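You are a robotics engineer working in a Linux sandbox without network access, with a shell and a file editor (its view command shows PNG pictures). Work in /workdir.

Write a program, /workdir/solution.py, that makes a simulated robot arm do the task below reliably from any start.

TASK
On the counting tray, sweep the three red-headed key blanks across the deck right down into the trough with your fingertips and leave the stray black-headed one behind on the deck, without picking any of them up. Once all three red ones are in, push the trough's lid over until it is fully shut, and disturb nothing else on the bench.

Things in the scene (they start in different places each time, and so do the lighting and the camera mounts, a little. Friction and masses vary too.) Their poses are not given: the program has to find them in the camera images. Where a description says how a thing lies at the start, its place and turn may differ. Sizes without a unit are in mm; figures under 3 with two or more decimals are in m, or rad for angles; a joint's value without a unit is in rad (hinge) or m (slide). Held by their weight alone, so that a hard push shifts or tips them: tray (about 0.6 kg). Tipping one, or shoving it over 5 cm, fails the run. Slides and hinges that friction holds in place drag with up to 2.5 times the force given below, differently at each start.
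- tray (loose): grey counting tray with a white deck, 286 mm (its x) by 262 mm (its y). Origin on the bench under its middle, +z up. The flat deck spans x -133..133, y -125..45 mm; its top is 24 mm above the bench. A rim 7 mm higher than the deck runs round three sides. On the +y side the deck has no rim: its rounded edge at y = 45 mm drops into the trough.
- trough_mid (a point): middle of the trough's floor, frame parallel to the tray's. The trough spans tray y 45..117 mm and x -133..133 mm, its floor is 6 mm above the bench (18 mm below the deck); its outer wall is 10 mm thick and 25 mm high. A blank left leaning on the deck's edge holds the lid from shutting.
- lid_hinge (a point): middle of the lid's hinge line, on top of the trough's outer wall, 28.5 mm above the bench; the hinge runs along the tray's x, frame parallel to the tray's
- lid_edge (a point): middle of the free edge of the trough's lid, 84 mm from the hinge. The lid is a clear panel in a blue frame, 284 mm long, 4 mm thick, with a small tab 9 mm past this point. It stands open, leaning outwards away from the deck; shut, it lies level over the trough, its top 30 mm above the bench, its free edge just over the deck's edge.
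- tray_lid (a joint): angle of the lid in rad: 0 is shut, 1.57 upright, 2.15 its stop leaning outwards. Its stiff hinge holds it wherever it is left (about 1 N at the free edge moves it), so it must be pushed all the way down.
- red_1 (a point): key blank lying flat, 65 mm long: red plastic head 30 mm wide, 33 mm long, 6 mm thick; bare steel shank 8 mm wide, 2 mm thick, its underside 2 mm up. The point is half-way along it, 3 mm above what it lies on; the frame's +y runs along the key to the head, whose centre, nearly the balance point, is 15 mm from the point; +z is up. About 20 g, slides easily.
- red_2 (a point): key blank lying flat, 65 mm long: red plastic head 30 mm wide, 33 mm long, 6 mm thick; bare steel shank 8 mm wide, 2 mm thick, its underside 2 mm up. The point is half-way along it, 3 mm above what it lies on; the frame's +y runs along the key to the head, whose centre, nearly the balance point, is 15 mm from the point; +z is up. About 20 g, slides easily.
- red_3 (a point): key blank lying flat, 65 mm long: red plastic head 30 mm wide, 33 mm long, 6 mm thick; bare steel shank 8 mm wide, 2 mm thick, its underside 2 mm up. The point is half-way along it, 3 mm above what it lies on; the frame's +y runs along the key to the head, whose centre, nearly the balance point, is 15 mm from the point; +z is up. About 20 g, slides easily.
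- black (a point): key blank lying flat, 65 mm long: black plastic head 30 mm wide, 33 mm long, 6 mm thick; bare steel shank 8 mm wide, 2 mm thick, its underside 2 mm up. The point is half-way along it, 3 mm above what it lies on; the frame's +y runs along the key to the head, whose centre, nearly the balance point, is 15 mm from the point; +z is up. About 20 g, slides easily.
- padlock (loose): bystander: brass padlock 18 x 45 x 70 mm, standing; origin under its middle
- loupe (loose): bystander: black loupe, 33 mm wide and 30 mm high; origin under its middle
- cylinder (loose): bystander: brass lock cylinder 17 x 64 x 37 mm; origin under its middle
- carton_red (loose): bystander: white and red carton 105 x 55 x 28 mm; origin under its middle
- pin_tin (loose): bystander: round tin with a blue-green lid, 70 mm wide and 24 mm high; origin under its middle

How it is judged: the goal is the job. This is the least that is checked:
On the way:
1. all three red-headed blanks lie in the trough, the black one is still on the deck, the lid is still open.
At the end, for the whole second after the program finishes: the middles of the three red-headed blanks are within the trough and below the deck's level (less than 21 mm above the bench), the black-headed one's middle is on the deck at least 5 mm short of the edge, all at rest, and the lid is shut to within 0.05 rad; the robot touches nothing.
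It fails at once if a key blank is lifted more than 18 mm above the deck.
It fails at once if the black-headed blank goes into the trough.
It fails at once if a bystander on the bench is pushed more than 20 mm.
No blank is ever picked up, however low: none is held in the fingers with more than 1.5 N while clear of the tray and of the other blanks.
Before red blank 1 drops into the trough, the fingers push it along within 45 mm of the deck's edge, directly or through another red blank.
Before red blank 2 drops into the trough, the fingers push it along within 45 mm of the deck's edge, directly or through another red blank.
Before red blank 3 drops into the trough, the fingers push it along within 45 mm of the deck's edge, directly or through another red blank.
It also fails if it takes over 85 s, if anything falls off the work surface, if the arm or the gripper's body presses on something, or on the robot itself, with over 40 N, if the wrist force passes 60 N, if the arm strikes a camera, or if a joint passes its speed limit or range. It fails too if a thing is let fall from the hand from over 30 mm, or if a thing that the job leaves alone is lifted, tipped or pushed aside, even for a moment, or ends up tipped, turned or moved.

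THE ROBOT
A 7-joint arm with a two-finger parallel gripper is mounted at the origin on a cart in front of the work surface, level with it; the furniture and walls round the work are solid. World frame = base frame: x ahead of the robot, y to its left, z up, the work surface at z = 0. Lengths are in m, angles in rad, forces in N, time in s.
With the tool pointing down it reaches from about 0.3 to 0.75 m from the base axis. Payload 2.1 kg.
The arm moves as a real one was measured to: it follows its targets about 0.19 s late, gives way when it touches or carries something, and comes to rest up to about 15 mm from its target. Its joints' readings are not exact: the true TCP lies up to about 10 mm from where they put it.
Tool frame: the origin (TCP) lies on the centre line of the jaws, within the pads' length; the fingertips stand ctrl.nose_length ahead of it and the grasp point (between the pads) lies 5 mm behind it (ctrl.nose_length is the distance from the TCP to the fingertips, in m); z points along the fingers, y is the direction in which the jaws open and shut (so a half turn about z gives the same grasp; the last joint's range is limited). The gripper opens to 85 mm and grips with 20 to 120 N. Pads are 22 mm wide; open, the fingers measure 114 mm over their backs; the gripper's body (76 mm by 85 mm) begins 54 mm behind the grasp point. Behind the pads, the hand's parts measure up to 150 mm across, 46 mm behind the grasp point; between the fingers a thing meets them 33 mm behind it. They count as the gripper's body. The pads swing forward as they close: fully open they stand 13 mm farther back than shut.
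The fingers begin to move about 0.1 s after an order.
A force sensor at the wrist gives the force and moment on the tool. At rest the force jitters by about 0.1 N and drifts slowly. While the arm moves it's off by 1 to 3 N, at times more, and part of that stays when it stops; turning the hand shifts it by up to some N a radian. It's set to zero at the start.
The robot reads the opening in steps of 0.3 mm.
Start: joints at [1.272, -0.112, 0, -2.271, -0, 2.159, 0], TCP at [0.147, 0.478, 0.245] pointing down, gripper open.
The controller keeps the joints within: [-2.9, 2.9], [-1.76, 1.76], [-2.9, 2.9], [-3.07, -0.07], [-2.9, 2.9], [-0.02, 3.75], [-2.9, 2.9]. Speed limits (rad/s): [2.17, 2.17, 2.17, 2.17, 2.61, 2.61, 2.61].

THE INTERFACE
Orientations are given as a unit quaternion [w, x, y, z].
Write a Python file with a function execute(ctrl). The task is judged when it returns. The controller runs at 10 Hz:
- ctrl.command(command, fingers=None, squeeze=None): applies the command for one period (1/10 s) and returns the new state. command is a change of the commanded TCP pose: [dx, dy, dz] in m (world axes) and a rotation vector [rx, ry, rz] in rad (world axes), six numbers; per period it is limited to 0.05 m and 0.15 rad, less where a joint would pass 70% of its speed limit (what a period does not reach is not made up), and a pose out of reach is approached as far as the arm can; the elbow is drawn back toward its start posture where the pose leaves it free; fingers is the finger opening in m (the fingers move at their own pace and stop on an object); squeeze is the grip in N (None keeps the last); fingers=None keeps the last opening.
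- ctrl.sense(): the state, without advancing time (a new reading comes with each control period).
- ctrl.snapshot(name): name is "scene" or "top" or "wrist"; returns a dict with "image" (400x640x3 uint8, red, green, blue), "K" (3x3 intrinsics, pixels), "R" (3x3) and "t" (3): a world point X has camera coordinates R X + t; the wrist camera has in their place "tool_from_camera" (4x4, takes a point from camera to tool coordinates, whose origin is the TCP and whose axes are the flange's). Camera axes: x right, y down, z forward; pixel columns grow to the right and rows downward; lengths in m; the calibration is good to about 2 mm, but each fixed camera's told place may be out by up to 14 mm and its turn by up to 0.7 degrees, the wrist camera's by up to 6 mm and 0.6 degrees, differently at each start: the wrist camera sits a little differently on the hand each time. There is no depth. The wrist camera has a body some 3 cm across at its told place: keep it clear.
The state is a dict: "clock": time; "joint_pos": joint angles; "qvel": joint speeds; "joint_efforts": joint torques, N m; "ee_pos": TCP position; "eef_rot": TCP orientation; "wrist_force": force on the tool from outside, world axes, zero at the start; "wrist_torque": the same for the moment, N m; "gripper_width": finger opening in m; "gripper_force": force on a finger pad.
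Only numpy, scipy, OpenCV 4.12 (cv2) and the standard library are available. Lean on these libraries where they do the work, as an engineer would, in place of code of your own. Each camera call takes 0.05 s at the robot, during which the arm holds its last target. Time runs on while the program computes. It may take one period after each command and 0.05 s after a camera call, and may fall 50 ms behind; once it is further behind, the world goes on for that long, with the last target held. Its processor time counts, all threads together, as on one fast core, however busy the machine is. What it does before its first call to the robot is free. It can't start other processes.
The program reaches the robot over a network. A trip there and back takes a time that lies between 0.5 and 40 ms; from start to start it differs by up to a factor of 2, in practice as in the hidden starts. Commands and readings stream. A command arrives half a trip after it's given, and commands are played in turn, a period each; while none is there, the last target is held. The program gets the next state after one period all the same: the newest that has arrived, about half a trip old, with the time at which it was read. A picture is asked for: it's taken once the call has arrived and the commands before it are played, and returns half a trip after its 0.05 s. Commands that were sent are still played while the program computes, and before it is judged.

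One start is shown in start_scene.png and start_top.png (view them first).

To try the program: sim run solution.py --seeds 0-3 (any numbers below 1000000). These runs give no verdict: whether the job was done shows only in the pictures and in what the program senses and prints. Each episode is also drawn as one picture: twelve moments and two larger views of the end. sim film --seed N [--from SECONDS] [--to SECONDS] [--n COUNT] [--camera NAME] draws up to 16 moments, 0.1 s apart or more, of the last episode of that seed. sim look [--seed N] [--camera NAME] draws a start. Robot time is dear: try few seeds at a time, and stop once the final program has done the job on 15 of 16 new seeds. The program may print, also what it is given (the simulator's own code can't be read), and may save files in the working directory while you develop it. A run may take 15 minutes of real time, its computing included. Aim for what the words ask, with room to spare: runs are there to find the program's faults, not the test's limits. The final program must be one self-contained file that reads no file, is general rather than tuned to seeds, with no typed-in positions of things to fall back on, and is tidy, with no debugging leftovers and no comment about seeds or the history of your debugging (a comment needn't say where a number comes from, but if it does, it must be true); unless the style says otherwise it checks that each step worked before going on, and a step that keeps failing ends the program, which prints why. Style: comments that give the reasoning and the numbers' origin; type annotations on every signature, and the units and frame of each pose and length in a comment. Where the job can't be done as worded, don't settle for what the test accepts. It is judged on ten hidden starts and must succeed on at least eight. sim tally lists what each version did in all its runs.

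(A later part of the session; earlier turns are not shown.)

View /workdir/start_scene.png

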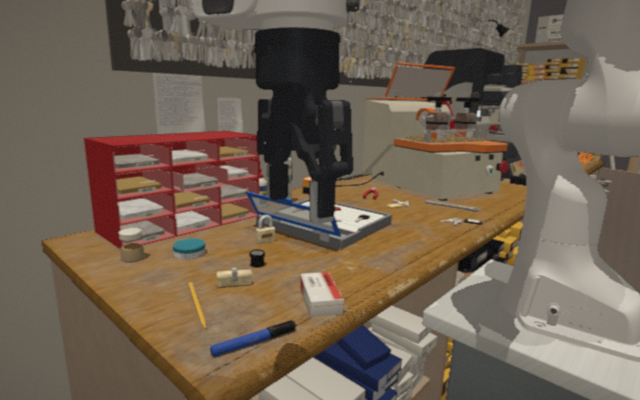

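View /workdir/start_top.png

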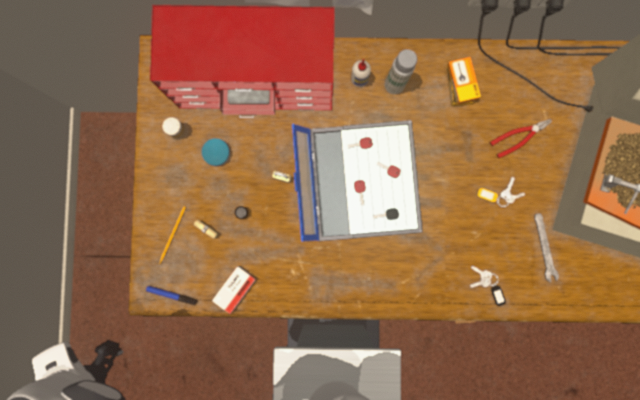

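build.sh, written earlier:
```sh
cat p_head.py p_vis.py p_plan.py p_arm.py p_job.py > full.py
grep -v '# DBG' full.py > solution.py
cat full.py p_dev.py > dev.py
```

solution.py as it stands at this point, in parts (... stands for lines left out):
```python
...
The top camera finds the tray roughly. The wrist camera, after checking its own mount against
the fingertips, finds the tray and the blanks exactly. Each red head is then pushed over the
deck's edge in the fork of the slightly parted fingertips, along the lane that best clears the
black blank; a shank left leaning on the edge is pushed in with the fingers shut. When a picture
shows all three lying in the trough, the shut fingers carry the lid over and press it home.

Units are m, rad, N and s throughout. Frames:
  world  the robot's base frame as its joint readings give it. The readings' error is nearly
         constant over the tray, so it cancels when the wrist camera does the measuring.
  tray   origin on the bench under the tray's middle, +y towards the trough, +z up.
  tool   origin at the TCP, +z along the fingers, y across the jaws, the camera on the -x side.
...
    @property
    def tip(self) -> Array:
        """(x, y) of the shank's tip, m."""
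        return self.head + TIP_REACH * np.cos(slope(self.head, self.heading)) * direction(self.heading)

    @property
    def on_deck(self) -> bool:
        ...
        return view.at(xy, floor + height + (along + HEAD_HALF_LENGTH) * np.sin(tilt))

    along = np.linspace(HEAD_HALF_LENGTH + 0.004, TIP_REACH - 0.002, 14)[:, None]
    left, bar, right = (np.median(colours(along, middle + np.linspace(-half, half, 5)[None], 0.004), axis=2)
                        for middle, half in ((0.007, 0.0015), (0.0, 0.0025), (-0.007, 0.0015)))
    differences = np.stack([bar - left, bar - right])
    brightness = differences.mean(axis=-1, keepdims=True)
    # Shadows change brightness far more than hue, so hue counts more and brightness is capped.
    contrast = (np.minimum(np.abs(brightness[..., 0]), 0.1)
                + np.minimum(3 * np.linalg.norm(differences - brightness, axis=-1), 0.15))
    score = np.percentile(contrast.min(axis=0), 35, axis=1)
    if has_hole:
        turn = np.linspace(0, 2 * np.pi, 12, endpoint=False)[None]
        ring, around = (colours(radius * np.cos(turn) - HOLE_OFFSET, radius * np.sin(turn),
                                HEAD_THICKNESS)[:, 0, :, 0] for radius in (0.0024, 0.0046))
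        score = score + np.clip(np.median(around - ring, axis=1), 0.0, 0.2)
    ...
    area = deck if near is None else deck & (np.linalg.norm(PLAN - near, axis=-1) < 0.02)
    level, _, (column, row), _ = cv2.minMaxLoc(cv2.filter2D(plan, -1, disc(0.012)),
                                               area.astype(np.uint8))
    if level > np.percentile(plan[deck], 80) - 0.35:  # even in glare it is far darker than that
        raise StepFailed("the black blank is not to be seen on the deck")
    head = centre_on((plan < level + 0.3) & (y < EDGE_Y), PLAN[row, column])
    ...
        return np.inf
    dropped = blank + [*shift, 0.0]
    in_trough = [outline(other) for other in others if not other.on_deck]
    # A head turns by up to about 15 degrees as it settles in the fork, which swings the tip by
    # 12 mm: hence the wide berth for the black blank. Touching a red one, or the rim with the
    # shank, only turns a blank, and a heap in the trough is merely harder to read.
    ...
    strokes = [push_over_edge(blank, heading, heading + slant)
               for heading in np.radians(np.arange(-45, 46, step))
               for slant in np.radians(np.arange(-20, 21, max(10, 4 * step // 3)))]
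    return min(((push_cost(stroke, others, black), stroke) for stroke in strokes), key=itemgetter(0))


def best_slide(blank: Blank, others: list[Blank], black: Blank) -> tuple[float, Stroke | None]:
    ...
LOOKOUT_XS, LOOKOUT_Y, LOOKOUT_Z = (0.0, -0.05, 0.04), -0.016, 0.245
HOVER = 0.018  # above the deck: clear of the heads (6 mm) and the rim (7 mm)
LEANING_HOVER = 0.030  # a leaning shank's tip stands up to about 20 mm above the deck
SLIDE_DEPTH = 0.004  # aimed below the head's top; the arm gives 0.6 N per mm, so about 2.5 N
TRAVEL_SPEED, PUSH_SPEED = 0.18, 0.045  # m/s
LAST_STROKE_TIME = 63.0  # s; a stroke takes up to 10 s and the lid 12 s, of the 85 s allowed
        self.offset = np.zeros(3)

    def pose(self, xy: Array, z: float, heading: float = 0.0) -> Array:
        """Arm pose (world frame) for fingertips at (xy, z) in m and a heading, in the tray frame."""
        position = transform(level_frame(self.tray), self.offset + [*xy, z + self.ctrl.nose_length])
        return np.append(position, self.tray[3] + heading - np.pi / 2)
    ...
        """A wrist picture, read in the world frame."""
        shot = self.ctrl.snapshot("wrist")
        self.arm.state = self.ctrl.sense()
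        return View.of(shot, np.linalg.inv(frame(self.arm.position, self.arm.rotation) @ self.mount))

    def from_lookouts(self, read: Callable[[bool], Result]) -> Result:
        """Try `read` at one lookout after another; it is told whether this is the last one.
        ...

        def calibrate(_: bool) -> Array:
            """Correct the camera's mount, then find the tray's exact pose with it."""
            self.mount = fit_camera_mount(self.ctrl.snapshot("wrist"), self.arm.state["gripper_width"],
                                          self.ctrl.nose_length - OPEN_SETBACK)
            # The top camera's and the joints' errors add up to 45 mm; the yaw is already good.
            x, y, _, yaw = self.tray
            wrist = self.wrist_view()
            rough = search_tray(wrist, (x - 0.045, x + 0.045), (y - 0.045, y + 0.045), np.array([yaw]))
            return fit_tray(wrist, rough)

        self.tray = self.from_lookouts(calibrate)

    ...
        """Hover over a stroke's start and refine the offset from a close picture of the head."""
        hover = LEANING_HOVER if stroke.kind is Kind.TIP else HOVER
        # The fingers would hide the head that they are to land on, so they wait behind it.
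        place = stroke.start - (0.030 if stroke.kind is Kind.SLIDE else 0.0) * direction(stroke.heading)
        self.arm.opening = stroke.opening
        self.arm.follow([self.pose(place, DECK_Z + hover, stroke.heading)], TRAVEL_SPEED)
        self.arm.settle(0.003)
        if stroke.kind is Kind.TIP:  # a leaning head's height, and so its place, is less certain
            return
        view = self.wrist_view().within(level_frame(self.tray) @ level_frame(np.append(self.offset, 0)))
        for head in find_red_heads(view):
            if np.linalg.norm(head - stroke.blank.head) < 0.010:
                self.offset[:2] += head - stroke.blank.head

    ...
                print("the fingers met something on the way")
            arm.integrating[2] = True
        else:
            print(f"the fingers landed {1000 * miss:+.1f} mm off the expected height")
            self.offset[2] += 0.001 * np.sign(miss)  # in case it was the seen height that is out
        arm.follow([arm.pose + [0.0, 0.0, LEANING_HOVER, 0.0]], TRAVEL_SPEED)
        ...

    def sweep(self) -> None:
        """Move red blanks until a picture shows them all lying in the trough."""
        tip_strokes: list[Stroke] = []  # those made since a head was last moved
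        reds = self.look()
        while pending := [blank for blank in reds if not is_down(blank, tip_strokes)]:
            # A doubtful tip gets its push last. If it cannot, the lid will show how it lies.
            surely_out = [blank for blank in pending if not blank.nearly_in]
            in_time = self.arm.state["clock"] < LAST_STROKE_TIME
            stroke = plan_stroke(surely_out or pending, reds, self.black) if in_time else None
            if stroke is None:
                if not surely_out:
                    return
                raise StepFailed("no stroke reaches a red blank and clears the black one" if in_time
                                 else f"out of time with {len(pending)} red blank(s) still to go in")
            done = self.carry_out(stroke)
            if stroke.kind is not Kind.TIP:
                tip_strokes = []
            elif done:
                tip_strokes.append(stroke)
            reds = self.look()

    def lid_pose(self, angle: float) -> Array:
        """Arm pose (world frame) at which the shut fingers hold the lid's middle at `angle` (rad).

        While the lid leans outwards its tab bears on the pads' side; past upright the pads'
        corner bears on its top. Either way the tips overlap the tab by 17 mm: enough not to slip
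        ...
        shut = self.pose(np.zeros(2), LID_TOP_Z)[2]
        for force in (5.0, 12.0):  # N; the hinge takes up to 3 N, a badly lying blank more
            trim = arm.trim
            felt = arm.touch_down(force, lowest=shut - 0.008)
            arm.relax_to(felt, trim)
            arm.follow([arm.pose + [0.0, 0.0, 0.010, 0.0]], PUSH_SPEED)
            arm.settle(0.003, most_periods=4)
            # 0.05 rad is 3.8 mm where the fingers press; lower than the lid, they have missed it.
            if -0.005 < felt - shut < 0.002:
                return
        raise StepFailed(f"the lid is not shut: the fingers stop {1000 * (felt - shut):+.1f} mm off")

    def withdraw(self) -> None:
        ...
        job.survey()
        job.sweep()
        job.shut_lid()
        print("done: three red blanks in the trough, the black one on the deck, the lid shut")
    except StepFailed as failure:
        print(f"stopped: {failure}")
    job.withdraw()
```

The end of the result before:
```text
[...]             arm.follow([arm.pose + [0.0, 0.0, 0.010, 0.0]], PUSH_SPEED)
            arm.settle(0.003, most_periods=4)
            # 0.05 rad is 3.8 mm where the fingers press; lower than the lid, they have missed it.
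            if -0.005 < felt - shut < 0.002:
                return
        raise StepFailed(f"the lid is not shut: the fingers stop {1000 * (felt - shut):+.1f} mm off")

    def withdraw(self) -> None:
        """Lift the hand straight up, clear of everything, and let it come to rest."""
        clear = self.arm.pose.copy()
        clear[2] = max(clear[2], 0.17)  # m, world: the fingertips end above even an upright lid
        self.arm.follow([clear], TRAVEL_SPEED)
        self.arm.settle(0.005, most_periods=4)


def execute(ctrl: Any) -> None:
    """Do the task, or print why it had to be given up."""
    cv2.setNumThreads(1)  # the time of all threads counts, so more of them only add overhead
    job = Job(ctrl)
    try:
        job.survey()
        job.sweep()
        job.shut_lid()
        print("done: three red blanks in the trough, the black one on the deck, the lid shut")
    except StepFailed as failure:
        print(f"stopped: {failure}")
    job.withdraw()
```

```bash
cd /workdir; python3 - <<'E'
def sub(f,a,b):
    s=open(f).read(); assert a in s,a; open(f,'w').write(s.replace(a,b))
J='p_job.py';V='p_vis.py';P='p_plan.py'
sub(V,'''        return self.head + TIP_REACH * np.cos(slope(self.head, self.heading)) * direction(self.heading)
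''','''        reach = TIP_REACH * np.cos(slope(self.head, self.heading))
        return self.head + reach * direction(self.heading)
''')
sub(V,'''    left, bar, right = (np.median(colours(along, middle + np.linspace(-half, half, 5)[None], 0.004), axis=2)
                        for middle, half in ((0.007, 0.0015), (0.0, 0.0025), (-0.007, 0.0015)))
''','''    strips = ((0.0055, 0.0085), (-0.0025, 0.0025), (-0.0085, -0.0055))  # across the shank, m
    left, bar, right = (np.median(colours(along, np.linspace(*strip, 5)[None], 0.004), axis=2)
                        for strip in strips)
''')
sub(V,'''    score = np.percentile(contrast.min(axis=0), 35, axis=1)
''','''    score = np.percentile(contrast.min(axis=0), 35, axis=1)  # both sides, over most of its length
''')
sub(V,'''        ring, around = (''','''        # The hole's rim is about 2.4 mm from its centre in wrist pictures.
        ring, around = (''')
sub(V,"  # even in glare it is far darker than that","  # not even 30% darker than the deck")
sub(P,'''    return min(((push_cost(stroke, others, black), stroke) for stroke in strokes), key=itemgetter(0))
''','''    costs = [push_cost(stroke, others, black) for stroke in strokes]
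    return min(zip(costs, strokes), key=itemgetter(0))
''')
sub(P,"turns by up to about 15 degrees","can turn by some 15 degrees")
sub(J,"the arm gives 0.6 N per mm, so about 2.5 N","it then presses with a measured 2 to 6 N")
sub(J,'"""Arm pose (world frame) for fingertips at (xy, z) in m and a heading, in the tray frame."""','"""Arm pose (world frame) for fingertips at xy, z (m) and heading (rad), tray frame."""')
sub(J,'''        return View.of(shot, np.linalg.inv(frame(self.arm.position, self.arm.rotation) @ self.mount))
''','''        camera = frame(self.arm.position, self.arm.rotation) @ self.mount
        return View.of(shot, np.linalg.inv(camera))
''')
sub(J,'''fit_camera_mount(self.ctrl.snapshot("wrist"), self.arm.state["gripper_width"],
''','''fit_camera_mount(self.ctrl.snapshot("wrist"),
                                          self.arm.state["gripper_width"],
''')
sub(J,'''            rough = search_tray(wrist, (x - 0.045, x + 0.045), (y - 0.045, y + 0.045), np.array([yaw]))
            return fit_tray(wrist, rough)
''','''            return fit_tray(wrist, search_tray(wrist, (x - 0.045, x + 0.045),
                                               (y - 0.045, y + 0.045), np.array([yaw])))
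''')
sub(J,'''        place = stroke.start - (0.030 if stroke.kind is Kind.SLIDE else 0.0) * direction(stroke.heading)
''','''        setback = 0.030 if stroke.kind is Kind.SLIDE else 0.0
        place = stroke.start - setback * direction(stroke.heading)
''')
sub(J,'''        view = self.wrist_view().within(level_frame(self.tray) @ level_frame(np.append(self.offset, 0)))
        for head in find_red_heads(view):
''','''        corrected_tray = level_frame(self.tray) @ frame(self.offset, Rotation.identity())
        for head in find_red_heads(self.wrist_view().within(corrected_tray)):
''')
sub(J,'''        tip_strokes: list[Stroke] = []  # those made since a head was last moved
        reds = self.look()
''','''        tip_strokes: list[Stroke] = []  # those made since a head was last moved
        reds = self.look()
        black_start, tray_start = self.black.head, self.tray[:2]
''')
sub(J,'''                if not surely_out:
                    return
''','''                if not surely_out:
                    break
''')
sub(J,'''                raise StepFailed("no stroke reaches a red blank and clears the black one" if in_time
                                 else f"out of time with {len(pending)} red blank(s) still to go in")
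''','''                raise StepFailed("no stroke reaches a red blank and clears the black one"
                                 if in_time else "out of time with a red blank still to go in")
''')
sub(J,'''                tip_strokes.append(stroke)
            reds = self.look()
''','''                tip_strokes.append(stroke)
            reds = self.look()
        print(f"the red blanks are in; the black one has moved "
              f"{1000 * np.linalg.norm(self.black.head - black_start):.1f} mm and the tray "
              f"{1000 * np.linalg.norm(self.tray[:2] - tray_start):.1f} mm")
''')
sub(J,'''            felt = arm.touch_down(force, lowest=shut - 0.008)
            arm.relax_to(felt, trim)
            print("   lid", (felt - shut) * 1e3)  # DBG
''','''            miss = arm.touch_down(force, lowest=shut - 0.008) - shut
            arm.relax_to(shut + miss, trim)
''')
sub(J,'''            if -0.005 < felt - shut < 0.002:
''','''            if -0.005 < miss < 0.002:
                print(f"the lid is shut, within {1000 * abs(miss):.1f} mm by touch")
''')
sub(J,"{1000 * (felt - shut):+.1f} mm off","{1000 * miss:+.1f} mm off")
sub(J,'''        print("done: three red blanks in the trough, the black one on the deck, the lid shut")
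''','')
sub('p_head.py','''black blank; a shank left leaning on the edge is pushed in with the fingers shut. When a picture
shows all three lying in the trough, the shut fingers carry the lid over and press it home.
''','''black blank. One that the fork cannot get behind is first slid to a better place with the
fingertips resting on it, and a shank left leaning on the edge is pushed in with the fingers shut.
When a picture shows all three in the trough, the fingers carry the lid over and press it home.
''')
sub('p_head.py','''over the tray, so it cancels when''','''over the tray, so it largely cancels when''')
E
sh build.sh; awk 'length>100{print FNR": "length}' solution.py; wc solution.py; sed -n 1,680p solution.py | head -c 29000
```

```bash
cd /workdir; sleep 2; sim run solution.py --seeds 300-303 | tee f1.txt
cat > ends.py <<'E'
import sys,re,cv2,numpy as np
ims=[]
for sd,f in re.findall(r'seed (\d+) drawn, picture: (\S+)',open(sys.argv[1]).read()):
    im=cv2.imread(f)[675:]; im=cv2.resize(im,None,fx=.8,fy=.8); cv2.putText(im,sd,(5,40),0,.9,(255,255,255),2); ims.append(im)
ims+=[ims[0]*0]*(len(ims)%2); cv2.imwrite('m.png',np.vstack([np.hstack(ims[i:i+2]) for i in range(0,len(ims),2)]))
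E
python3 ends.py f1.txt
```

View /workdir/m.png

```text
  936  6495 48499 solution.py
"""Sweep the three red key blanks into the counting tray's trough and shut its lid.

The top camera finds the tray roughly. The wrist camera, after checking its own mount against
the fingertips, finds the tray and the blanks exactly. Each red head is then pushed over the
deck's edge in the fork of the slightly parted fingertips, along the lane that best clears the
black blank. One that the fork cannot get behind is first slid to a better place with the
fingertips resting on it, and a shank left leaning on the edge is pushed in with the fingers shut.
When a picture shows all three in the trough, the fingers carry the lid over and press it home.

Units are m, rad, N and s throughout. Frames:
  world  the robot's base frame as its joint readings give it. The readings' error is nearly
         constant over the tray, so it largely cancels when the wrist camera does the measuring.
  tray   origin on the bench under the tray's middle, +y towards the trough, +z up.
  tool   origin at the TCP, +z along the fingers, y across the jaws, the camera on the -x side.
A "heading" is a level direction in the tray frame: 0 along +y, positive anticlockwise from above.
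"""
from __future__ import annotations

from dataclasses import dataclass, replace
from enum import Enum, auto
from itertools import product
from operator import itemgetter
from typing import Any, Callable, TypeVar

import cv2
import numpy as np
from scipy.ndimage import gaussian_filter1d
from scipy.optimize import least_squares
from scipy.spatial.distance import cdist
from scipy.spatial.transform import Rotation

Array = np.ndarray
Result = TypeVar("Result")

# Tray, from the task's description (m, tray frame).
DECK_HALF_X, DECK_BACK_Y, EDGE_Y, DECK_Z = 0.133, -0.125, 0.045, 0.024
TROUGH_WALL_Y, TROUGH_Z = 0.117, 0.006
HINGE_Y, HINGE_Z = 0.122, 0.0285  # y: the middle of the 10 mm outer wall
LID_TAB_RADIUS, LID_HALF_THICKNESS, LID_TOP_Z = 0.093, 0.002, 0.030
LID_STOP = 2.15  # rad

# Key blank, from the task's description (m; lengths along it count from the head's centre).
HEAD_HALF_LENGTH, HEAD_HALF_WIDTH, HEAD_THICKNESS = 0.0165, 0.015, 0.006
HEAD_RADIUS = 0.0195  # takes in the head's rounded corners
TIP_REACH, SHANK_HALF_WIDTH = 0.0485, 0.004
HOLE_OFFSET = 0.0105  # the ring hole lies opposite the shank; read off wrist pictures

# Fingers (m, tool frame).
PAD_HALF_WIDTH = 0.011
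PAD_THICKNESS = 0.0075  # read off wrist pictures
OPEN_SETBACK = 0.013  # fully open, the tips stand this much farther back than shut


class StepFailed(Exception):
    """A step did not work and trying again will not help; the message says why."""


def direction(heading: float | Array) -> Array:
    """Unit vector(s) (x, y) in the tray frame for the heading(s) in rad."""
    return np.stack([-np.sin(heading), np.cos(heading)], axis=-1)


def wrap(angle: float | Array) -> float | Array:
    """The same angle(s) within -pi..pi."""
    return (angle + np.pi) % (2 * np.pi) - np.pi


def frame(position: Array, rotation: Rotation) -> Array:
    """4x4 transform that takes points from a frame at this pose (m) into its parent frame."""
    matrix = np.eye(4)
    matrix[:3, :3], matrix[:3, 3] = rotation.as_matrix(), position
    return matrix


def level_frame(pose: Array) -> Array:
    """4x4 transform for a level frame whose pose in its parent is (x, y, z in m, yaw in rad)."""
    return frame(pose[:3], Rotation.from_euler("z", pose[3]))


def transform(matrix: Array, points: Array) -> Array:
    """Apply a 4x4 transform to points (..., 3) in m."""
    return points @ matrix[:3, :3].T + matrix[:3, 3]


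# ---------------------------------------------------------------------------------- seeing

@dataclass(frozen=True)
class View:
    """A picture, and the 4x4 transform (m) into its camera from the frame it is read in."""
    image: Array  # log of red, green, blue, so that contrasts do not depend on the light
    intrinsics: Array  # 3x3, pixels
    to_camera: Array

    @staticmethod
    def of(shot: dict[str, Any], to_camera: Array) -> View:
        """Wrap a snapshot. The 8 grey levels added keep the noise of dark pixels small."""
        return View(np.log(shot["image"].astype(np.float32) + 8), shot["K"], to_camera)

    def within(self, child: Array) -> View:
        """The same picture, read in a frame whose 4x4 pose in the present one is `child`."""
        return replace(self, to_camera=self.to_camera @ child)

    def project(self, points: Array) -> Array:
        """Pixels (..., 2) of points (..., 3) in m."""
        rays = transform(self.to_camera, points) @ self.intrinsics.T
        return rays[..., :2] / rays[..., 2:]

    def at_pixels(self, pixels: Array) -> Array:
        """Log colours (n, ..., 3) at pixels (n, ..., 2)."""
        table = pixels.reshape(len(pixels), -1, 2).astype(np.float32)
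        colours = cv2.remap(self.image, table, None, cv2.INTER_LINEAR,
                            borderValue=(4.5, 4.5, 4.5))  # mid grey outside the picture
        return colours.reshape(*pixels.shape[:-1], 3)

    def at(self, xy: Array, z: float | Array) -> Array:
        """Log colours at the places xy (n, ..., 2) and height(s) z, in m."""
        heights = np.broadcast_to(z, xy.shape[:-1])[..., None]
        return self.at_pixels(self.project(np.concatenate([xy, heights], axis=-1)))

    def move_to_height(self, xy: Array, z: float, new_z: float) -> Array:
        """Where (x, y) the line of sight through (xy, z) passes the height new_z, in m."""
        eye = np.linalg.inv(self.to_camera)[:3, 3]
        return eye[:2] + (xy - eye[:2]) * (eye[2] - new_z) / (eye[2] - z)


def grid(x_range: tuple[float, float], y_range: tuple[float, float], pitch: float) -> Array:
    """Places (rows along y, columns along x, 2) that cover a rectangle, all in m."""
    axes = (np.arange(low, high + pitch / 2, pitch) for low, high in (x_range, y_range))
    return np.stack(np.meshgrid(*axes), axis=-1)


def search_tray(view: View, x_range: tuple[float, float], y_range: tuple[float, float],
                yaws: Array) -> Array:
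    """Rough tray pose (x, y, z in m, yaw in rad) in the view's frame, which lies on the bench.

    In blue light the deck is bright, the trough and rim middling and the wooden bench dark.
    That pattern is correlated with a plan view of the area within the ranges (m).
    """
    pitch, reach = 0.003, 0.171  # m; the pattern takes in a margin of bench round the tray
    area = grid((x_range[0] - reach, x_range[1] + reach),
                (y_range[0] - reach, y_range[1] + reach), pitch)
    plan = np.ascontiguousarray(view.at(area, DECK_Z)[..., 2])
    square = grid((-reach, reach), (-reach, reach), pitch)
    best_score, best_pose = -1.0, np.zeros(4)
    for yaw in yaws:
        x, y = square @ direction(yaw - np.pi / 2), square @ direction(yaw)
        tray = (np.abs(x) < 0.143) & (np.abs(y + 0.004) < 0.131)
        deck = (np.abs(x) < DECK_HALF_X) & (y > DECK_BACK_Y) & (y < EDGE_Y)
        pattern = tray.astype(np.float32) + deck
        _, score, _, (column, row) = cv2.minMaxLoc(
            cv2.matchTemplate(plan, pattern, cv2.TM_CCOEFF_NORMED))
        if score > best_score:
            best_score, best_pose = score, np.array([*(area[row, column] + reach), 0.0, yaw])
    if best_score < 0.5:
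        raise StepFailed(f"no tray in the picture (best match {best_score:.2f})")
    return best_pose


def fit_edges(view: View, edges: Array, place: Callable[[Array], Array], guess: Array,
              searches: tuple[int, ...], what: str) -> Array:
    """Refine the parameters that put straight model edges onto the edges in the picture.

    edges (n, 2, 3) holds end points in m, ordered so that in the picture the brighter side is on
    the right going from first to second. place(parameters) is the model's 4x4 pose in the view's
    frame. Each round looks for the edges within the next number of pixels in `searches`.
    """
    share = np.linspace(0.0, 1.0, 30)[None, :, None]
    points = edges[:, :1] + share * (edges[:, 1:] - edges[:, :1])
    parameters = guess
    for search in searches:
        pixels = view.within(place(parameters)).project(points)
        along = pixels[:, -1:] - pixels[:, :1]
        normal = along[..., ::-1] * [-1, 1] / np.linalg.norm(along, axis=-1, keepdims=True)
        offsets = np.arange(-search, search + 0.1, 0.25)
        profiles = view.at_pixels(pixels[:, :, None] + offsets[:, None] * normal[:, :, None])
        rise = gaussian_filter1d(profiles.mean(axis=-1), 3, order=1, axis=-1, mode="nearest")
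        found = pixels + offsets[rise.argmax(axis=-1)][..., None] * normal

        def misses(trial: Array) -> Array:
            """Pixels by which each model point misses its edge."""
            return ((view.within(place(trial)).project(points) - found) * normal).sum(-1).ravel()

        # The Cauchy loss ignores points that were caught by a shadow or are hidden.
        fit = least_squares(misses, parameters, loss="cauchy", f_scale=search / 6, x_scale=1e-3)
        parameters = fit.x
    agreeing = np.mean(np.abs(fit.fun) < 1.5)
    if agreeing < 0.55:
        raise StepFailed(f"the outline of {what} does not fit the picture ({agreeing:.0%} agrees)")
    return parameters


def fit_tray(view: View, guess: Array) -> Array:
    """Exact tray pose (x, y, z in m, yaw in rad; world frame) from the white deck's outline."""
    corners = np.array([[-DECK_HALF_X, EDGE_Y, DECK_Z], [DECK_HALF_X, EDGE_Y, DECK_Z],
                        [DECK_HALF_X, DECK_BACK_Y, DECK_Z], [-DECK_HALF_X, DECK_BACK_Y, DECK_Z]])
    edges = np.stack([corners, np.roll(corners, -1, axis=0)], axis=1)
    return fit_edges(view, edges, level_frame, guess, (16, 8, 4), "the deck")


def fit_camera_mount(shot: dict[str, Any], opening: float, tip_z: float) -> Array:
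    """The wrist camera's 4x4 pose in the tool frame, corrected by where it sees the open pads.

    The told place may be 6 mm out, more than the fork tolerates. The pads' black inner faces
    are `opening` apart and end at tool z = tip_z (both in m), which fixes the camera's place.
    """
    y, x, root_z = opening / 2, PAD_HALF_WIDTH, tip_z - 0.025
    corner = 0.003  # m left out at the pads' rounded corners
    # The tip and the far side of each face: the two edges that show against the background.
    face = np.array([[[x - corner, y, tip_z], [corner - x, y, tip_z]],
                     [[x, y, root_z], [x, y, tip_z - corner]]])
    edges = np.concatenate([face, face[:, ::-1] * [1, -1, 1]])
    view = View.of(shot, np.linalg.inv(shot["tool_from_camera"]))

    def shifted(shift: Array) -> Array:
        """4x4 transform for a shift in m."""
        return frame(shift, Rotation.identity())

    # A search over the possible shifts comes first, or the fit may settle on other edges.
    steps = np.arange(-0.009, 0.0091, 0.001)
    shifts = np.stack(np.meshgrid(steps, steps, steps), axis=-1).reshape(-1, 1, 1, 3)
    points = edges[:, :1] + np.linspace(0, 1, 6)[:, None] * (edges[:, 1:] - edges[:, :1])
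    along = np.diff(view.project(edges), axis=1)
    normal = along[..., ::-1] * [-1, 1] / np.linalg.norm(along, axis=-1, keepdims=True)
    pixels = view.project(points + shifts)
    contrast = (view.at_pixels(pixels + 2 * normal) - view.at_pixels(pixels - 2 * normal)).mean(-1)
    guess = shifts[np.minimum(contrast, 0.6).sum(axis=(1, 2)).argmax()].ravel()
    shift = fit_edges(view, edges, shifted, guess, (4, 3), "the finger pads")
    return shifted(-shift) @ shot["tool_from_camera"]


@dataclass(frozen=True)
class Blank:
    """A key blank as seen from above, in the tray frame."""
    head: Array  # (x, y) of the head's centre, m
    heading: float  # from the head to the shank's tip, rad

    @property
    def tip(self) -> Array:
        """(x, y) of the shank's tip, m."""
        reach = TIP_REACH * np.cos(slope(self.head, self.heading))
        return self.head + reach * direction(self.heading)

    @property
    def on_deck(self) -> bool:
        """Whether the head is still on the deck or its edge: once down, it clears the edge."""
        return self.head[1] < EDGE_Y + HEAD_HALF_WIDTH - 0.004

    @property
    def lies_in_trough(self) -> bool:
        """Whether head and shank are both past the deck's edge."""
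        return not self.on_deck and self.tip[1] > EDGE_Y

    @property
    def nearly_in(self) -> bool:
        """Whether the tip is so near the edge that it may well lie against the trough's side."""
        return not self.on_deck and self.tip[1] > EDGE_Y - 0.004


def slope(head: Array, heading: float | Array) -> Array:
    """Angle (rad) at which a blank with its head at (x, y) in m rises to lean on the deck's edge.

    It is 0 for a blank on the deck, and for one whose shank does not reach the edge.
    """
    back = np.maximum(-np.cos(heading), 1e-6)
    run = (head[1] - EDGE_Y) / back  # along the shank to the edge, m
    rise = DECK_Z - TROUGH_Z - 0.002  # the shank's underside is 2 mm above the head's
    return np.where((run > 0) & (run < TIP_REACH), np.arctan2(rise, run + HEAD_HALF_LENGTH), 0.0)


def read_blank(view: View, head: Array, has_hole: bool) -> Blank:
    """The blank whose head shows at (x, y) in m in a plan view at the height of the deck's heads.

    The shank can be as bright as the deck, so each heading is scored both on a bar that differs
    in colour from either side of it and, for a red head, on the dark ring hole opposite.
    """
    floor = TROUGH_Z if head[1] > EDGE_Y + 0.005 else DECK_Z
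    head = view.move_to_height(head, DECK_Z + HEAD_THICKNESS / 2, floor + HEAD_THICKNESS / 2)
    headings = np.radians(np.arange(-180, 180, 2))
    tilt = slope(head, headings)[:, None, None]

    def colours(along: Array, across: Array, height: float) -> Array:
        """Log colours (heading, ..., 3) at places on the blank, in m from its head's underside."""
        xy = (head + (along * np.cos(tilt))[..., None] * direction(headings)[:, None, None]
              + across[..., None] * direction(headings + np.pi / 2)[:, None, None])
        return view.at(xy, floor + height + (along + HEAD_HALF_LENGTH) * np.sin(tilt))

    along = np.linspace(HEAD_HALF_LENGTH + 0.004, TIP_REACH - 0.002, 14)[:, None]
    strips = ((0.0055, 0.0085), (-0.0025, 0.0025), (-0.0085, -0.0055))  # across the shank, m
    left, bar, right = (np.median(colours(along, np.linspace(*strip, 5)[None], 0.004), axis=2)
                        for strip in strips)
    differences = np.stack([bar - left, bar - right])
    brightness = differences.mean(axis=-1, keepdims=True)
    # Shadows change brightness far more than hue, so hue counts more and brightness is capped.
    contrast = (np.minimum(np.abs(brightness[..., 0]), 0.1)
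                + np.minimum(3 * np.linalg.norm(differences - brightness, axis=-1), 0.15))
    score = np.percentile(contrast.min(axis=0), 35, axis=1)  # both sides, over most of its length
    if has_hole:
        turn = np.linspace(0, 2 * np.pi, 12, endpoint=False)[None]
        # The hole's rim is about 2.4 mm from its centre in wrist pictures.
        ring, around = (colours(radius * np.cos(turn) - HOLE_OFFSET, radius * np.sin(turn),
                                HEAD_THICKNESS)[:, 0, :, 0] for radius in (0.0024, 0.0046))
        score = score + np.clip(np.median(around - ring, axis=1), 0.0, 0.2)
    score = gaussian_filter1d(score, 1.5, mode="wrap")
    return Blank(head, float(headings[score.argmax()]))


PLAN_PITCH = 0.001  # m per pixel in the plan view of the tray
PLAN = grid((-DECK_HALF_X, DECK_HALF_X), (DECK_BACK_Y, TROUGH_WALL_Y), PLAN_PITCH)


def disc(radius: float) -> Array:
    """Averaging kernel for the plan view; radius in m."""
    size = 2 * round(radius / PLAN_PITCH) + 1
    kernel = cv2.getStructuringElement(cv2.MORPH_ELLIPSE, (size, size)).astype(np.float32)
    return kernel / kernel.sum()


def centre_on(mask: Array, place: Array) -> Array:
    """Centre (x, y) in m of the head-sized patch of a plan-view mask near `place`."""
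    places = PLAN[mask]
    for _ in range(4):
        place = places[np.linalg.norm(places - place, axis=1) < HEAD_RADIUS].mean(axis=0)
    return place


def find_red_heads(view: View) -> list[Array]:
    """Where (x, y) in m the red heads show in the plan of a view read in the tray frame."""
    plan = view.at(PLAN, DECK_Z + HEAD_THICKNESS / 2)
    # Warm light raises red over green and green over blue alike; a red head raises only the
    # first. Less the light's own tint, this measured at least 0.2 on heads, even in glare, and at
    # most 0.07 on the rest of the tray. Outside the picture it is exactly 0.
    redness = (plan[..., 0] - plan[..., 1]) - 0.5 * (plan[..., 1] - plan[..., 2])
    tint = np.median(redness[redness != 0])
    red = (cv2.blur(redness, (3, 3)) - tint > 0.13).astype(np.uint8)
    red = cv2.morphologyEx(red, cv2.MORPH_CLOSE, np.ones((7, 7), np.uint8)) > 0  # fills the hole
    heads = []
    for _ in range(3):
        cover = cv2.filter2D(red.astype(np.float32), -1, disc(HEAD_HALF_WIDTH))
        _, share, _, (column, row) = cv2.minMaxLoc(cover)
        if share < 0.3:  # a head may be partly hidden under another
            break
        head = centre_on(red, PLAN[row, column])
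        red &= np.linalg.norm(PLAN - head, axis=-1) > HEAD_RADIUS
        heads.append(head)
    return heads


def find_black(view: View, near: Array | None = None) -> Blank:
    """The black blank in a view read in the tray frame: the darkest head-sized spot on the deck.

    The fingers are as dark, so a wrist view needs the place (x, y) in m to look `near`.
    """
    colours = view.at(PLAN, DECK_Z + HEAD_THICKNESS / 2)
    plan = 2 * colours[..., 0] - colours[..., 1]  # brightness in which a shaded red head is light
    x, y = PLAN[..., 0], PLAN[..., 1]
    deck = ((np.abs(x) < DECK_HALF_X - HEAD_HALF_WIDTH) & (y > DECK_BACK_Y + HEAD_HALF_WIDTH)
            & (y < EDGE_Y - 0.005))
    area = deck if near is None else deck & (np.linalg.norm(PLAN - near, axis=-1) < 0.02)
    level, _, (column, row), _ = cv2.minMaxLoc(cv2.filter2D(plan, -1, disc(0.012)),
                                               area.astype(np.uint8))
    if level > np.percentile(plan[deck], 80) - 0.35:  # not even 30% darker than the deck
        raise StepFailed("the black blank is not to be seen on the deck")
    head = centre_on((plan < level + 0.3) & (y < EDGE_Y), PLAN[row, column])
    return read_blank(view, head, has_hole=False)


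# -------------------------------------------------------------------------------- planning

FORK_OPENING = 0.018  # m: cradles the 30 mm head, and lets the 8 mm shank through with 5 mm aside
HEAD_SEAT = 0.014  # m from the head's centre to the pads' fronts when it sits in the fork
RUN_UP = 0.007  # m between where the fingers land and where they meet the blank
# m that the pads' fronts go past the edge. Their backs are then still over the deck, and a blank
# pushed lengthwise (65 mm, in a trough of 72) has dropped before it can meet the far wall.
OVERRUN = 0.010


class Kind(Enum):
    """How the fingertips move a blank."""
    FORK = auto()  # parted, they push the head, which is nearly the balance point, over the edge
    TIP = auto()  # shut, they push in a shank that was left leaning on the edge
    SLIDE = auto()  # resting on the head, they slide and turn it to where the fork can work


@dataclass(frozen=True)
class Stroke:
    """One move along the deck. Places are (x, y) of the TCP in the tray frame, m."""
    kind: Kind
    blank: Blank
    heading: float  # of the hand, rad; the camera is on the leading side
    start: Array
    contact: Array
    end: Array
    turn: float = 0.0  # of the hand between contact and end, rad

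    @property
    def opening(self) -> float:
        """Of the fingers, m."""
        # For a slide the tips span 21 mm, which just fits the head's flat top and turns it best.
        return {Kind.FORK: FORK_OPENING, Kind.TIP: 0.0, Kind.SLIDE: 0.006}[self.kind]


def push_over_edge(blank: Blank, heading: float, travel: float) -> Stroke:
    """The stroke with the hand at `heading` that pushes the blank in along `travel` (both rad)."""
    ahead = direction(heading)
    kind, front = ((Kind.FORK, blank.head - HEAD_SEAT * ahead) if blank.on_deck
                   else (Kind.TIP, blank.tip))
    # On a slant one pad of the fork lags behind the other, and it too must pass the edge.
    lag = FORK_OPENING / 2 * abs(np.sin(heading)) if kind is Kind.FORK else 0.0
    length = max((EDGE_Y + OVERRUN + lag - front[1]) / np.cos(travel), 0.005)
    contact = front - PAD_HALF_WIDTH * ahead
    return Stroke(kind, blank, heading, contact - RUN_UP * ahead, contact,
                  contact + length * direction(travel))


def circles(centre: Array, heading: float, local: list[tuple[float, float, float]]) -> Array:
    """Circles (n, 3) as x, y, radius in the tray frame, from (ahead, left, radius); all in m."""
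    table = np.array(local)
    axes = direction(np.array([heading, heading + np.pi / 2]))
    return np.column_stack([centre + table[:, :2] @ axes, table[:, 2]])


def outline(blank: Blank) -> Array:
    """Circles (x, y, radius in m) that cover a blank: four for the head, then the shank."""
    radius = 0.011  # of the head's corners, read off wrist pictures
    head = [(a * (HEAD_HALF_LENGTH - radius), b * (HEAD_HALF_WIDTH - radius), radius)
            for a in (-1, 1) for b in (-1, 1)]
    reach = np.linalg.norm(blank.tip - blank.head) - SHANK_HALF_WIDTH
    shank = [(a, 0.0, SHANK_HALF_WIDTH) for a in np.linspace(HEAD_HALF_LENGTH, reach, 7)]
    return circles(blank.head, blank.heading, head + shank)


def footprint(stroke: Stroke, place: Array) -> Array:
    """Circles (x, y, radius in m) that cover the fingertips with the TCP at `place`."""
    radius = PAD_THICKNESS / 2
    return circles(place, stroke.heading,
                   [(a, side * (stroke.opening / 2 + radius), radius) for side in (-1, 1)
                    for a in np.linspace(-1, 1, 4) * (PAD_HALF_WIDTH - radius / 2)])


def swept(shape: Array, shift: Array) -> Array:
    """The circles that a shape covers while it slides by `shift` (x, y) in m."""
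    shares = np.linspace(0, 1, 2 + int(np.linalg.norm(shift) / 0.006))
    return (shape + shares[:, None, None] * np.append(shift, 0.0)).reshape(-1, 3)


def gap(shape: Array, others: list[Array]) -> float:
    """Least distance (m) between a shape and some others; negative if they overlap."""
    return min(((cdist(shape[:, :2], other[:, :2]) - shape[:, 2:] - other[:, 2]).min()
                for other in others), default=np.inf)


def rim_gap(shape: Array) -> float:
    """Least distance (m) from a shape to the rim round the sides and back of the deck."""
    return (np.minimum(DECK_HALF_X - np.abs(shape[:, 0]), shape[:, 1] - DECK_BACK_Y)
            - shape[:, 2]).min()


def shortfall(wishes: list[tuple[float, float, float]]) -> float:
    """Cost of gaps that are smaller than wished, from (gap in m, wish in m, weight)."""
    return sum(weight * max(1 - have / wish, 0.0) ** 2 for have, wish, weight in wishes)


def push_cost(stroke: Stroke, others: list[Blank], black: Blank) -> float:
    """How poor a push is; infinite if the fingers cannot land or it runs into the black blank."""
    shift = stroke.end - stroke.contact
    blank, landing = outline(stroke.blank), footprint(stroke, stroke.start)
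    fingers = np.vstack([landing, swept(footprint(stroke, stroke.contact), shift)])
    on_deck = [outline(other) for other in others if not other.lies_in_trough]
    landing_gap = min(gap(landing, [blank, *on_deck]), rim_gap(fingers))
    if landing_gap < 0.002:
        return np.inf
    moving = np.vstack([fingers, swept(blank, shift)]) if stroke.kind is Kind.FORK else fingers
    black_gap = gap(moving, [outline(black)])
    if black_gap < 0.002:
        return np.inf
    dropped = blank + [*shift, 0.0]
    in_trough = [outline(other) for other in others if not other.on_deck]
    # A head can turn by some 15 degrees as it settles in the fork, which swings the tip by
    # 12 mm: hence the wide berth for the black blank. Touching a red one, or the rim with the
    # shank, only turns a blank, and a heap in the trough is merely harder to read.
    cost = shortfall([(black_gap, 0.020, 12.0), (landing_gap, 0.005, 12.0),
                      (rim_gap(dropped[:4]), 0.006, 4.0), (rim_gap(dropped[4:]), 0.006, 0.5),
                      (gap(moving, on_deck), 0.010, 1.0), (gap(dropped, in_trough), 0.008, 0.15)])
    # The fork holds best when it faces the way it goes, and blanks drop best square to the edge.
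    travel = np.arctan2(-shift[0], shift[1])
    cost += 6 * (travel - stroke.heading) ** 2 + travel ** 2
    if stroke.kind is Kind.TIP:  # a tip pushed across its shank would slip off the pads
        cost += 3 * wrap(stroke.blank.heading + np.pi - stroke.heading) ** 2
    return cost


def best_push(blank: Blank, others: list[Blank], black: Blank, step: int) -> tuple[float, Stroke]:
    """Cost and stroke of the best push for a blank, trying headings `step` degrees apart."""
    # Beyond 45 degrees the last joint could reach its limit.
    strokes = [push_over_edge(blank, heading, heading + slant)
               for heading in np.radians(np.arange(-45, 46, step))
               for slant in np.radians(np.arange(-20, 21, max(10, 4 * step // 3)))]
    costs = [push_cost(stroke, others, black) for stroke in strokes]
    return min(zip(costs, strokes), key=itemgetter(0))


def best_slide(blank: Blank, others: list[Blank], black: Blank) -> tuple[float, Stroke | None]:
    """Cost, with that of the push to follow, and stroke of the best slide for a blank."""
    best_cost, best = np.inf, None
    for turn, length, heading in product(np.radians([0, 35, -35, 70, -70]), (0.022, 0.045, 0.070),
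                                         np.radians(np.arange(-120, 121, 30))):
        cost = 15 * length + 0.8 * abs(turn)  # the longer the move, the less sure its outcome
        end = blank.head + length * direction(heading)
        # The head stays well on the deck, so that it is the fork that sweeps it over the edge.
        if cost >= best_cost or end[1] > EDGE_Y - 0.030:
            continue
        stages = [Blank(blank.head + share * (end - blank.head), blank.heading + share * turn)
                  for share in np.linspace(0, 1, 9)]
        moving = np.vstack([outline(stage) for stage in stages])
        black_gap = gap(moving, [outline(black)])
        if black_gap < 0.002 or rim_gap(moving) < 0:
            continue
        cost += shortfall([(black_gap, 0.014, 12.0),
                           (gap(moving, [outline(other) for other in others]), 0.008, 2.0)])
        cost += best_push(stages[-1], others, black, 15)[0]
        if cost < best_cost:
            best_cost = cost
            best = Stroke(Kind.SLIDE, blank, -turn / 2, blank.head, blank.head, end, turn)
    return best_cost, best


def plan_stroke(pending: list[Blank], reds: list[Blank], black: Blank) -> Stroke | None:
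    """The best stroke for any of the pending ones among the red blanks, if there is one.

    Easy pushes go first, which clears the deck for the harder ones. A slide takes some 7 s more,
    so it is used only where it does clearly better than every push.
    """
    slide_cost = 2.0  # about as poor as passing the black blank at 12 mm
    cases = [(blank, [other for other in reds if other is not blank]) for blank in pending]
    options = [best_push(blank, others, black, 5) for blank, others in cases]
    if min(cost for cost, _ in options) > slide_cost:
        slides = [best_slide(blank, others, black) for blank, others in cases if blank.on_deck]
        options += [(cost + slide_cost, stroke) for cost, stroke in slides]
    cost, stroke = min(options, key=itemgetter(0))
    return stroke if np.isfinite(cost) else None


# ---------------------------------------------------------------------------------- moving

PERIOD = 0.1  # s
LAG_PERIODS = 2  # the arm follows 0.19 s late

# Modified Denavit-Hartenberg rows (a in m, d in m, alpha in rad) of a Franka arm; they reproduce
# this arm's reported poses.
LINKS = [(0, 0.333, 0), (0, 0, -np.pi / 2), (0, 0.316, np.pi / 2), (0.0825, 0, np.pi / 2),
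         (-0.0825, 0.384, -np.pi / 2), (0, 0, np.pi / 2), (0.088, 0, np.pi / 2)]
FLANGE_OFFSET = 0.107  # m along the last joint's axis
# The arm's recorded tracking errors match springs at the joints (N m/rad) and at the flange (N/m,
# N m/rad) working against a steady torque and dry friction at each joint (N m, fitted to them).
JOINT_STIFFNESS = np.diag([40.0, 30, 50, 25, 35, 25, 10])
FLANGE_STIFFNESS = np.diag([400.0, 400, 400, 15, 15, 15])
STEADY_TORQUE = np.array([0.05, -1.03, -0.2, 0.56, 0.30, 0.21, 0.03])
DRY_FRICTION = np.array([0.58, 1.20, 0.20, 0.92, 1.00, 0.60, 0.36])


def jacobians(joints: Array, tcp: Array) -> tuple[Array, Array]:
    """6x7 Jacobians (world axes) of the TCP at `tcp` (m, world frame) and of the flange."""
    link, axes, origin
```

```text
seed 300: ran (51.26 s, 0.83 s of it while the program computed)
  peaks (forces smoothed over 0.04 s; joint_speed as a share of its limit): {'wrist_N': 5.56, 'joint_speed': 0.39}
  printed:
    the red blanks are in; the black one has moved 0.1 mm and the tray 0.3 mm
    the lid is shut, within 0.9 mm by touch
seed 301: ran (58.49 s, 1.28 s of it while the program computed)
  peaks (forces smoothed over 0.04 s; joint_speed as a share of its limit): {'wrist_N': 7.16, 'joint_speed': 0.43}
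  printed:
    the red blanks are in; the black one has moved 0.1 mm and the tray 1.6 mm
    the lid is shut, within 1.1 mm by touch
seed 302: ran (58.18 s, 1.17 s of it while the program computed)
  peaks (forces smoothed over 0.04 s; joint_speed as a share of its limit): {'wrist_N': 6.84, 'joint_speed': 0.33}
  printed:
    poor view: only 2 red blank(s) are to be seen
    poor view: only 2 red blank(s) are to be seen
    poor view: only 2 red blank(s) are to be seen
    poor view: only 2 red blank(s) are to be seen
    poor view: only 2 red blank(s) are to be seen
    poor view: only 2 red blank(s) are to be seen
    the red blanks are in; the black one has moved 0.1 mm and the tray 0.1 mm
    the lid is shut, within 0.8 mm by touch
seed 303: ran (43.92 s, 0.71 s of it while the program computed)
  peaks (forces smoothed over 0.04 s; joint_speed as a share of its limit): {'wrist_N': 7.63, 'joint_speed': 0.3}
  printed:
    the red blanks are in; the black one has moved 0.0 mm and the tray 0.2 mm
    the lid is shut, within 1.0 mm by touch
seed 300 drawn, picture: /workdir/pics/film_27_300.png
seed 301 drawn, picture: /workdir/pics/film_27_301.png
seed 302 drawn, picture: /workdir/pics/film_27_302.png
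seed 303 drawn, picture: /workdir/pics/film_27_303.png
4 run
```

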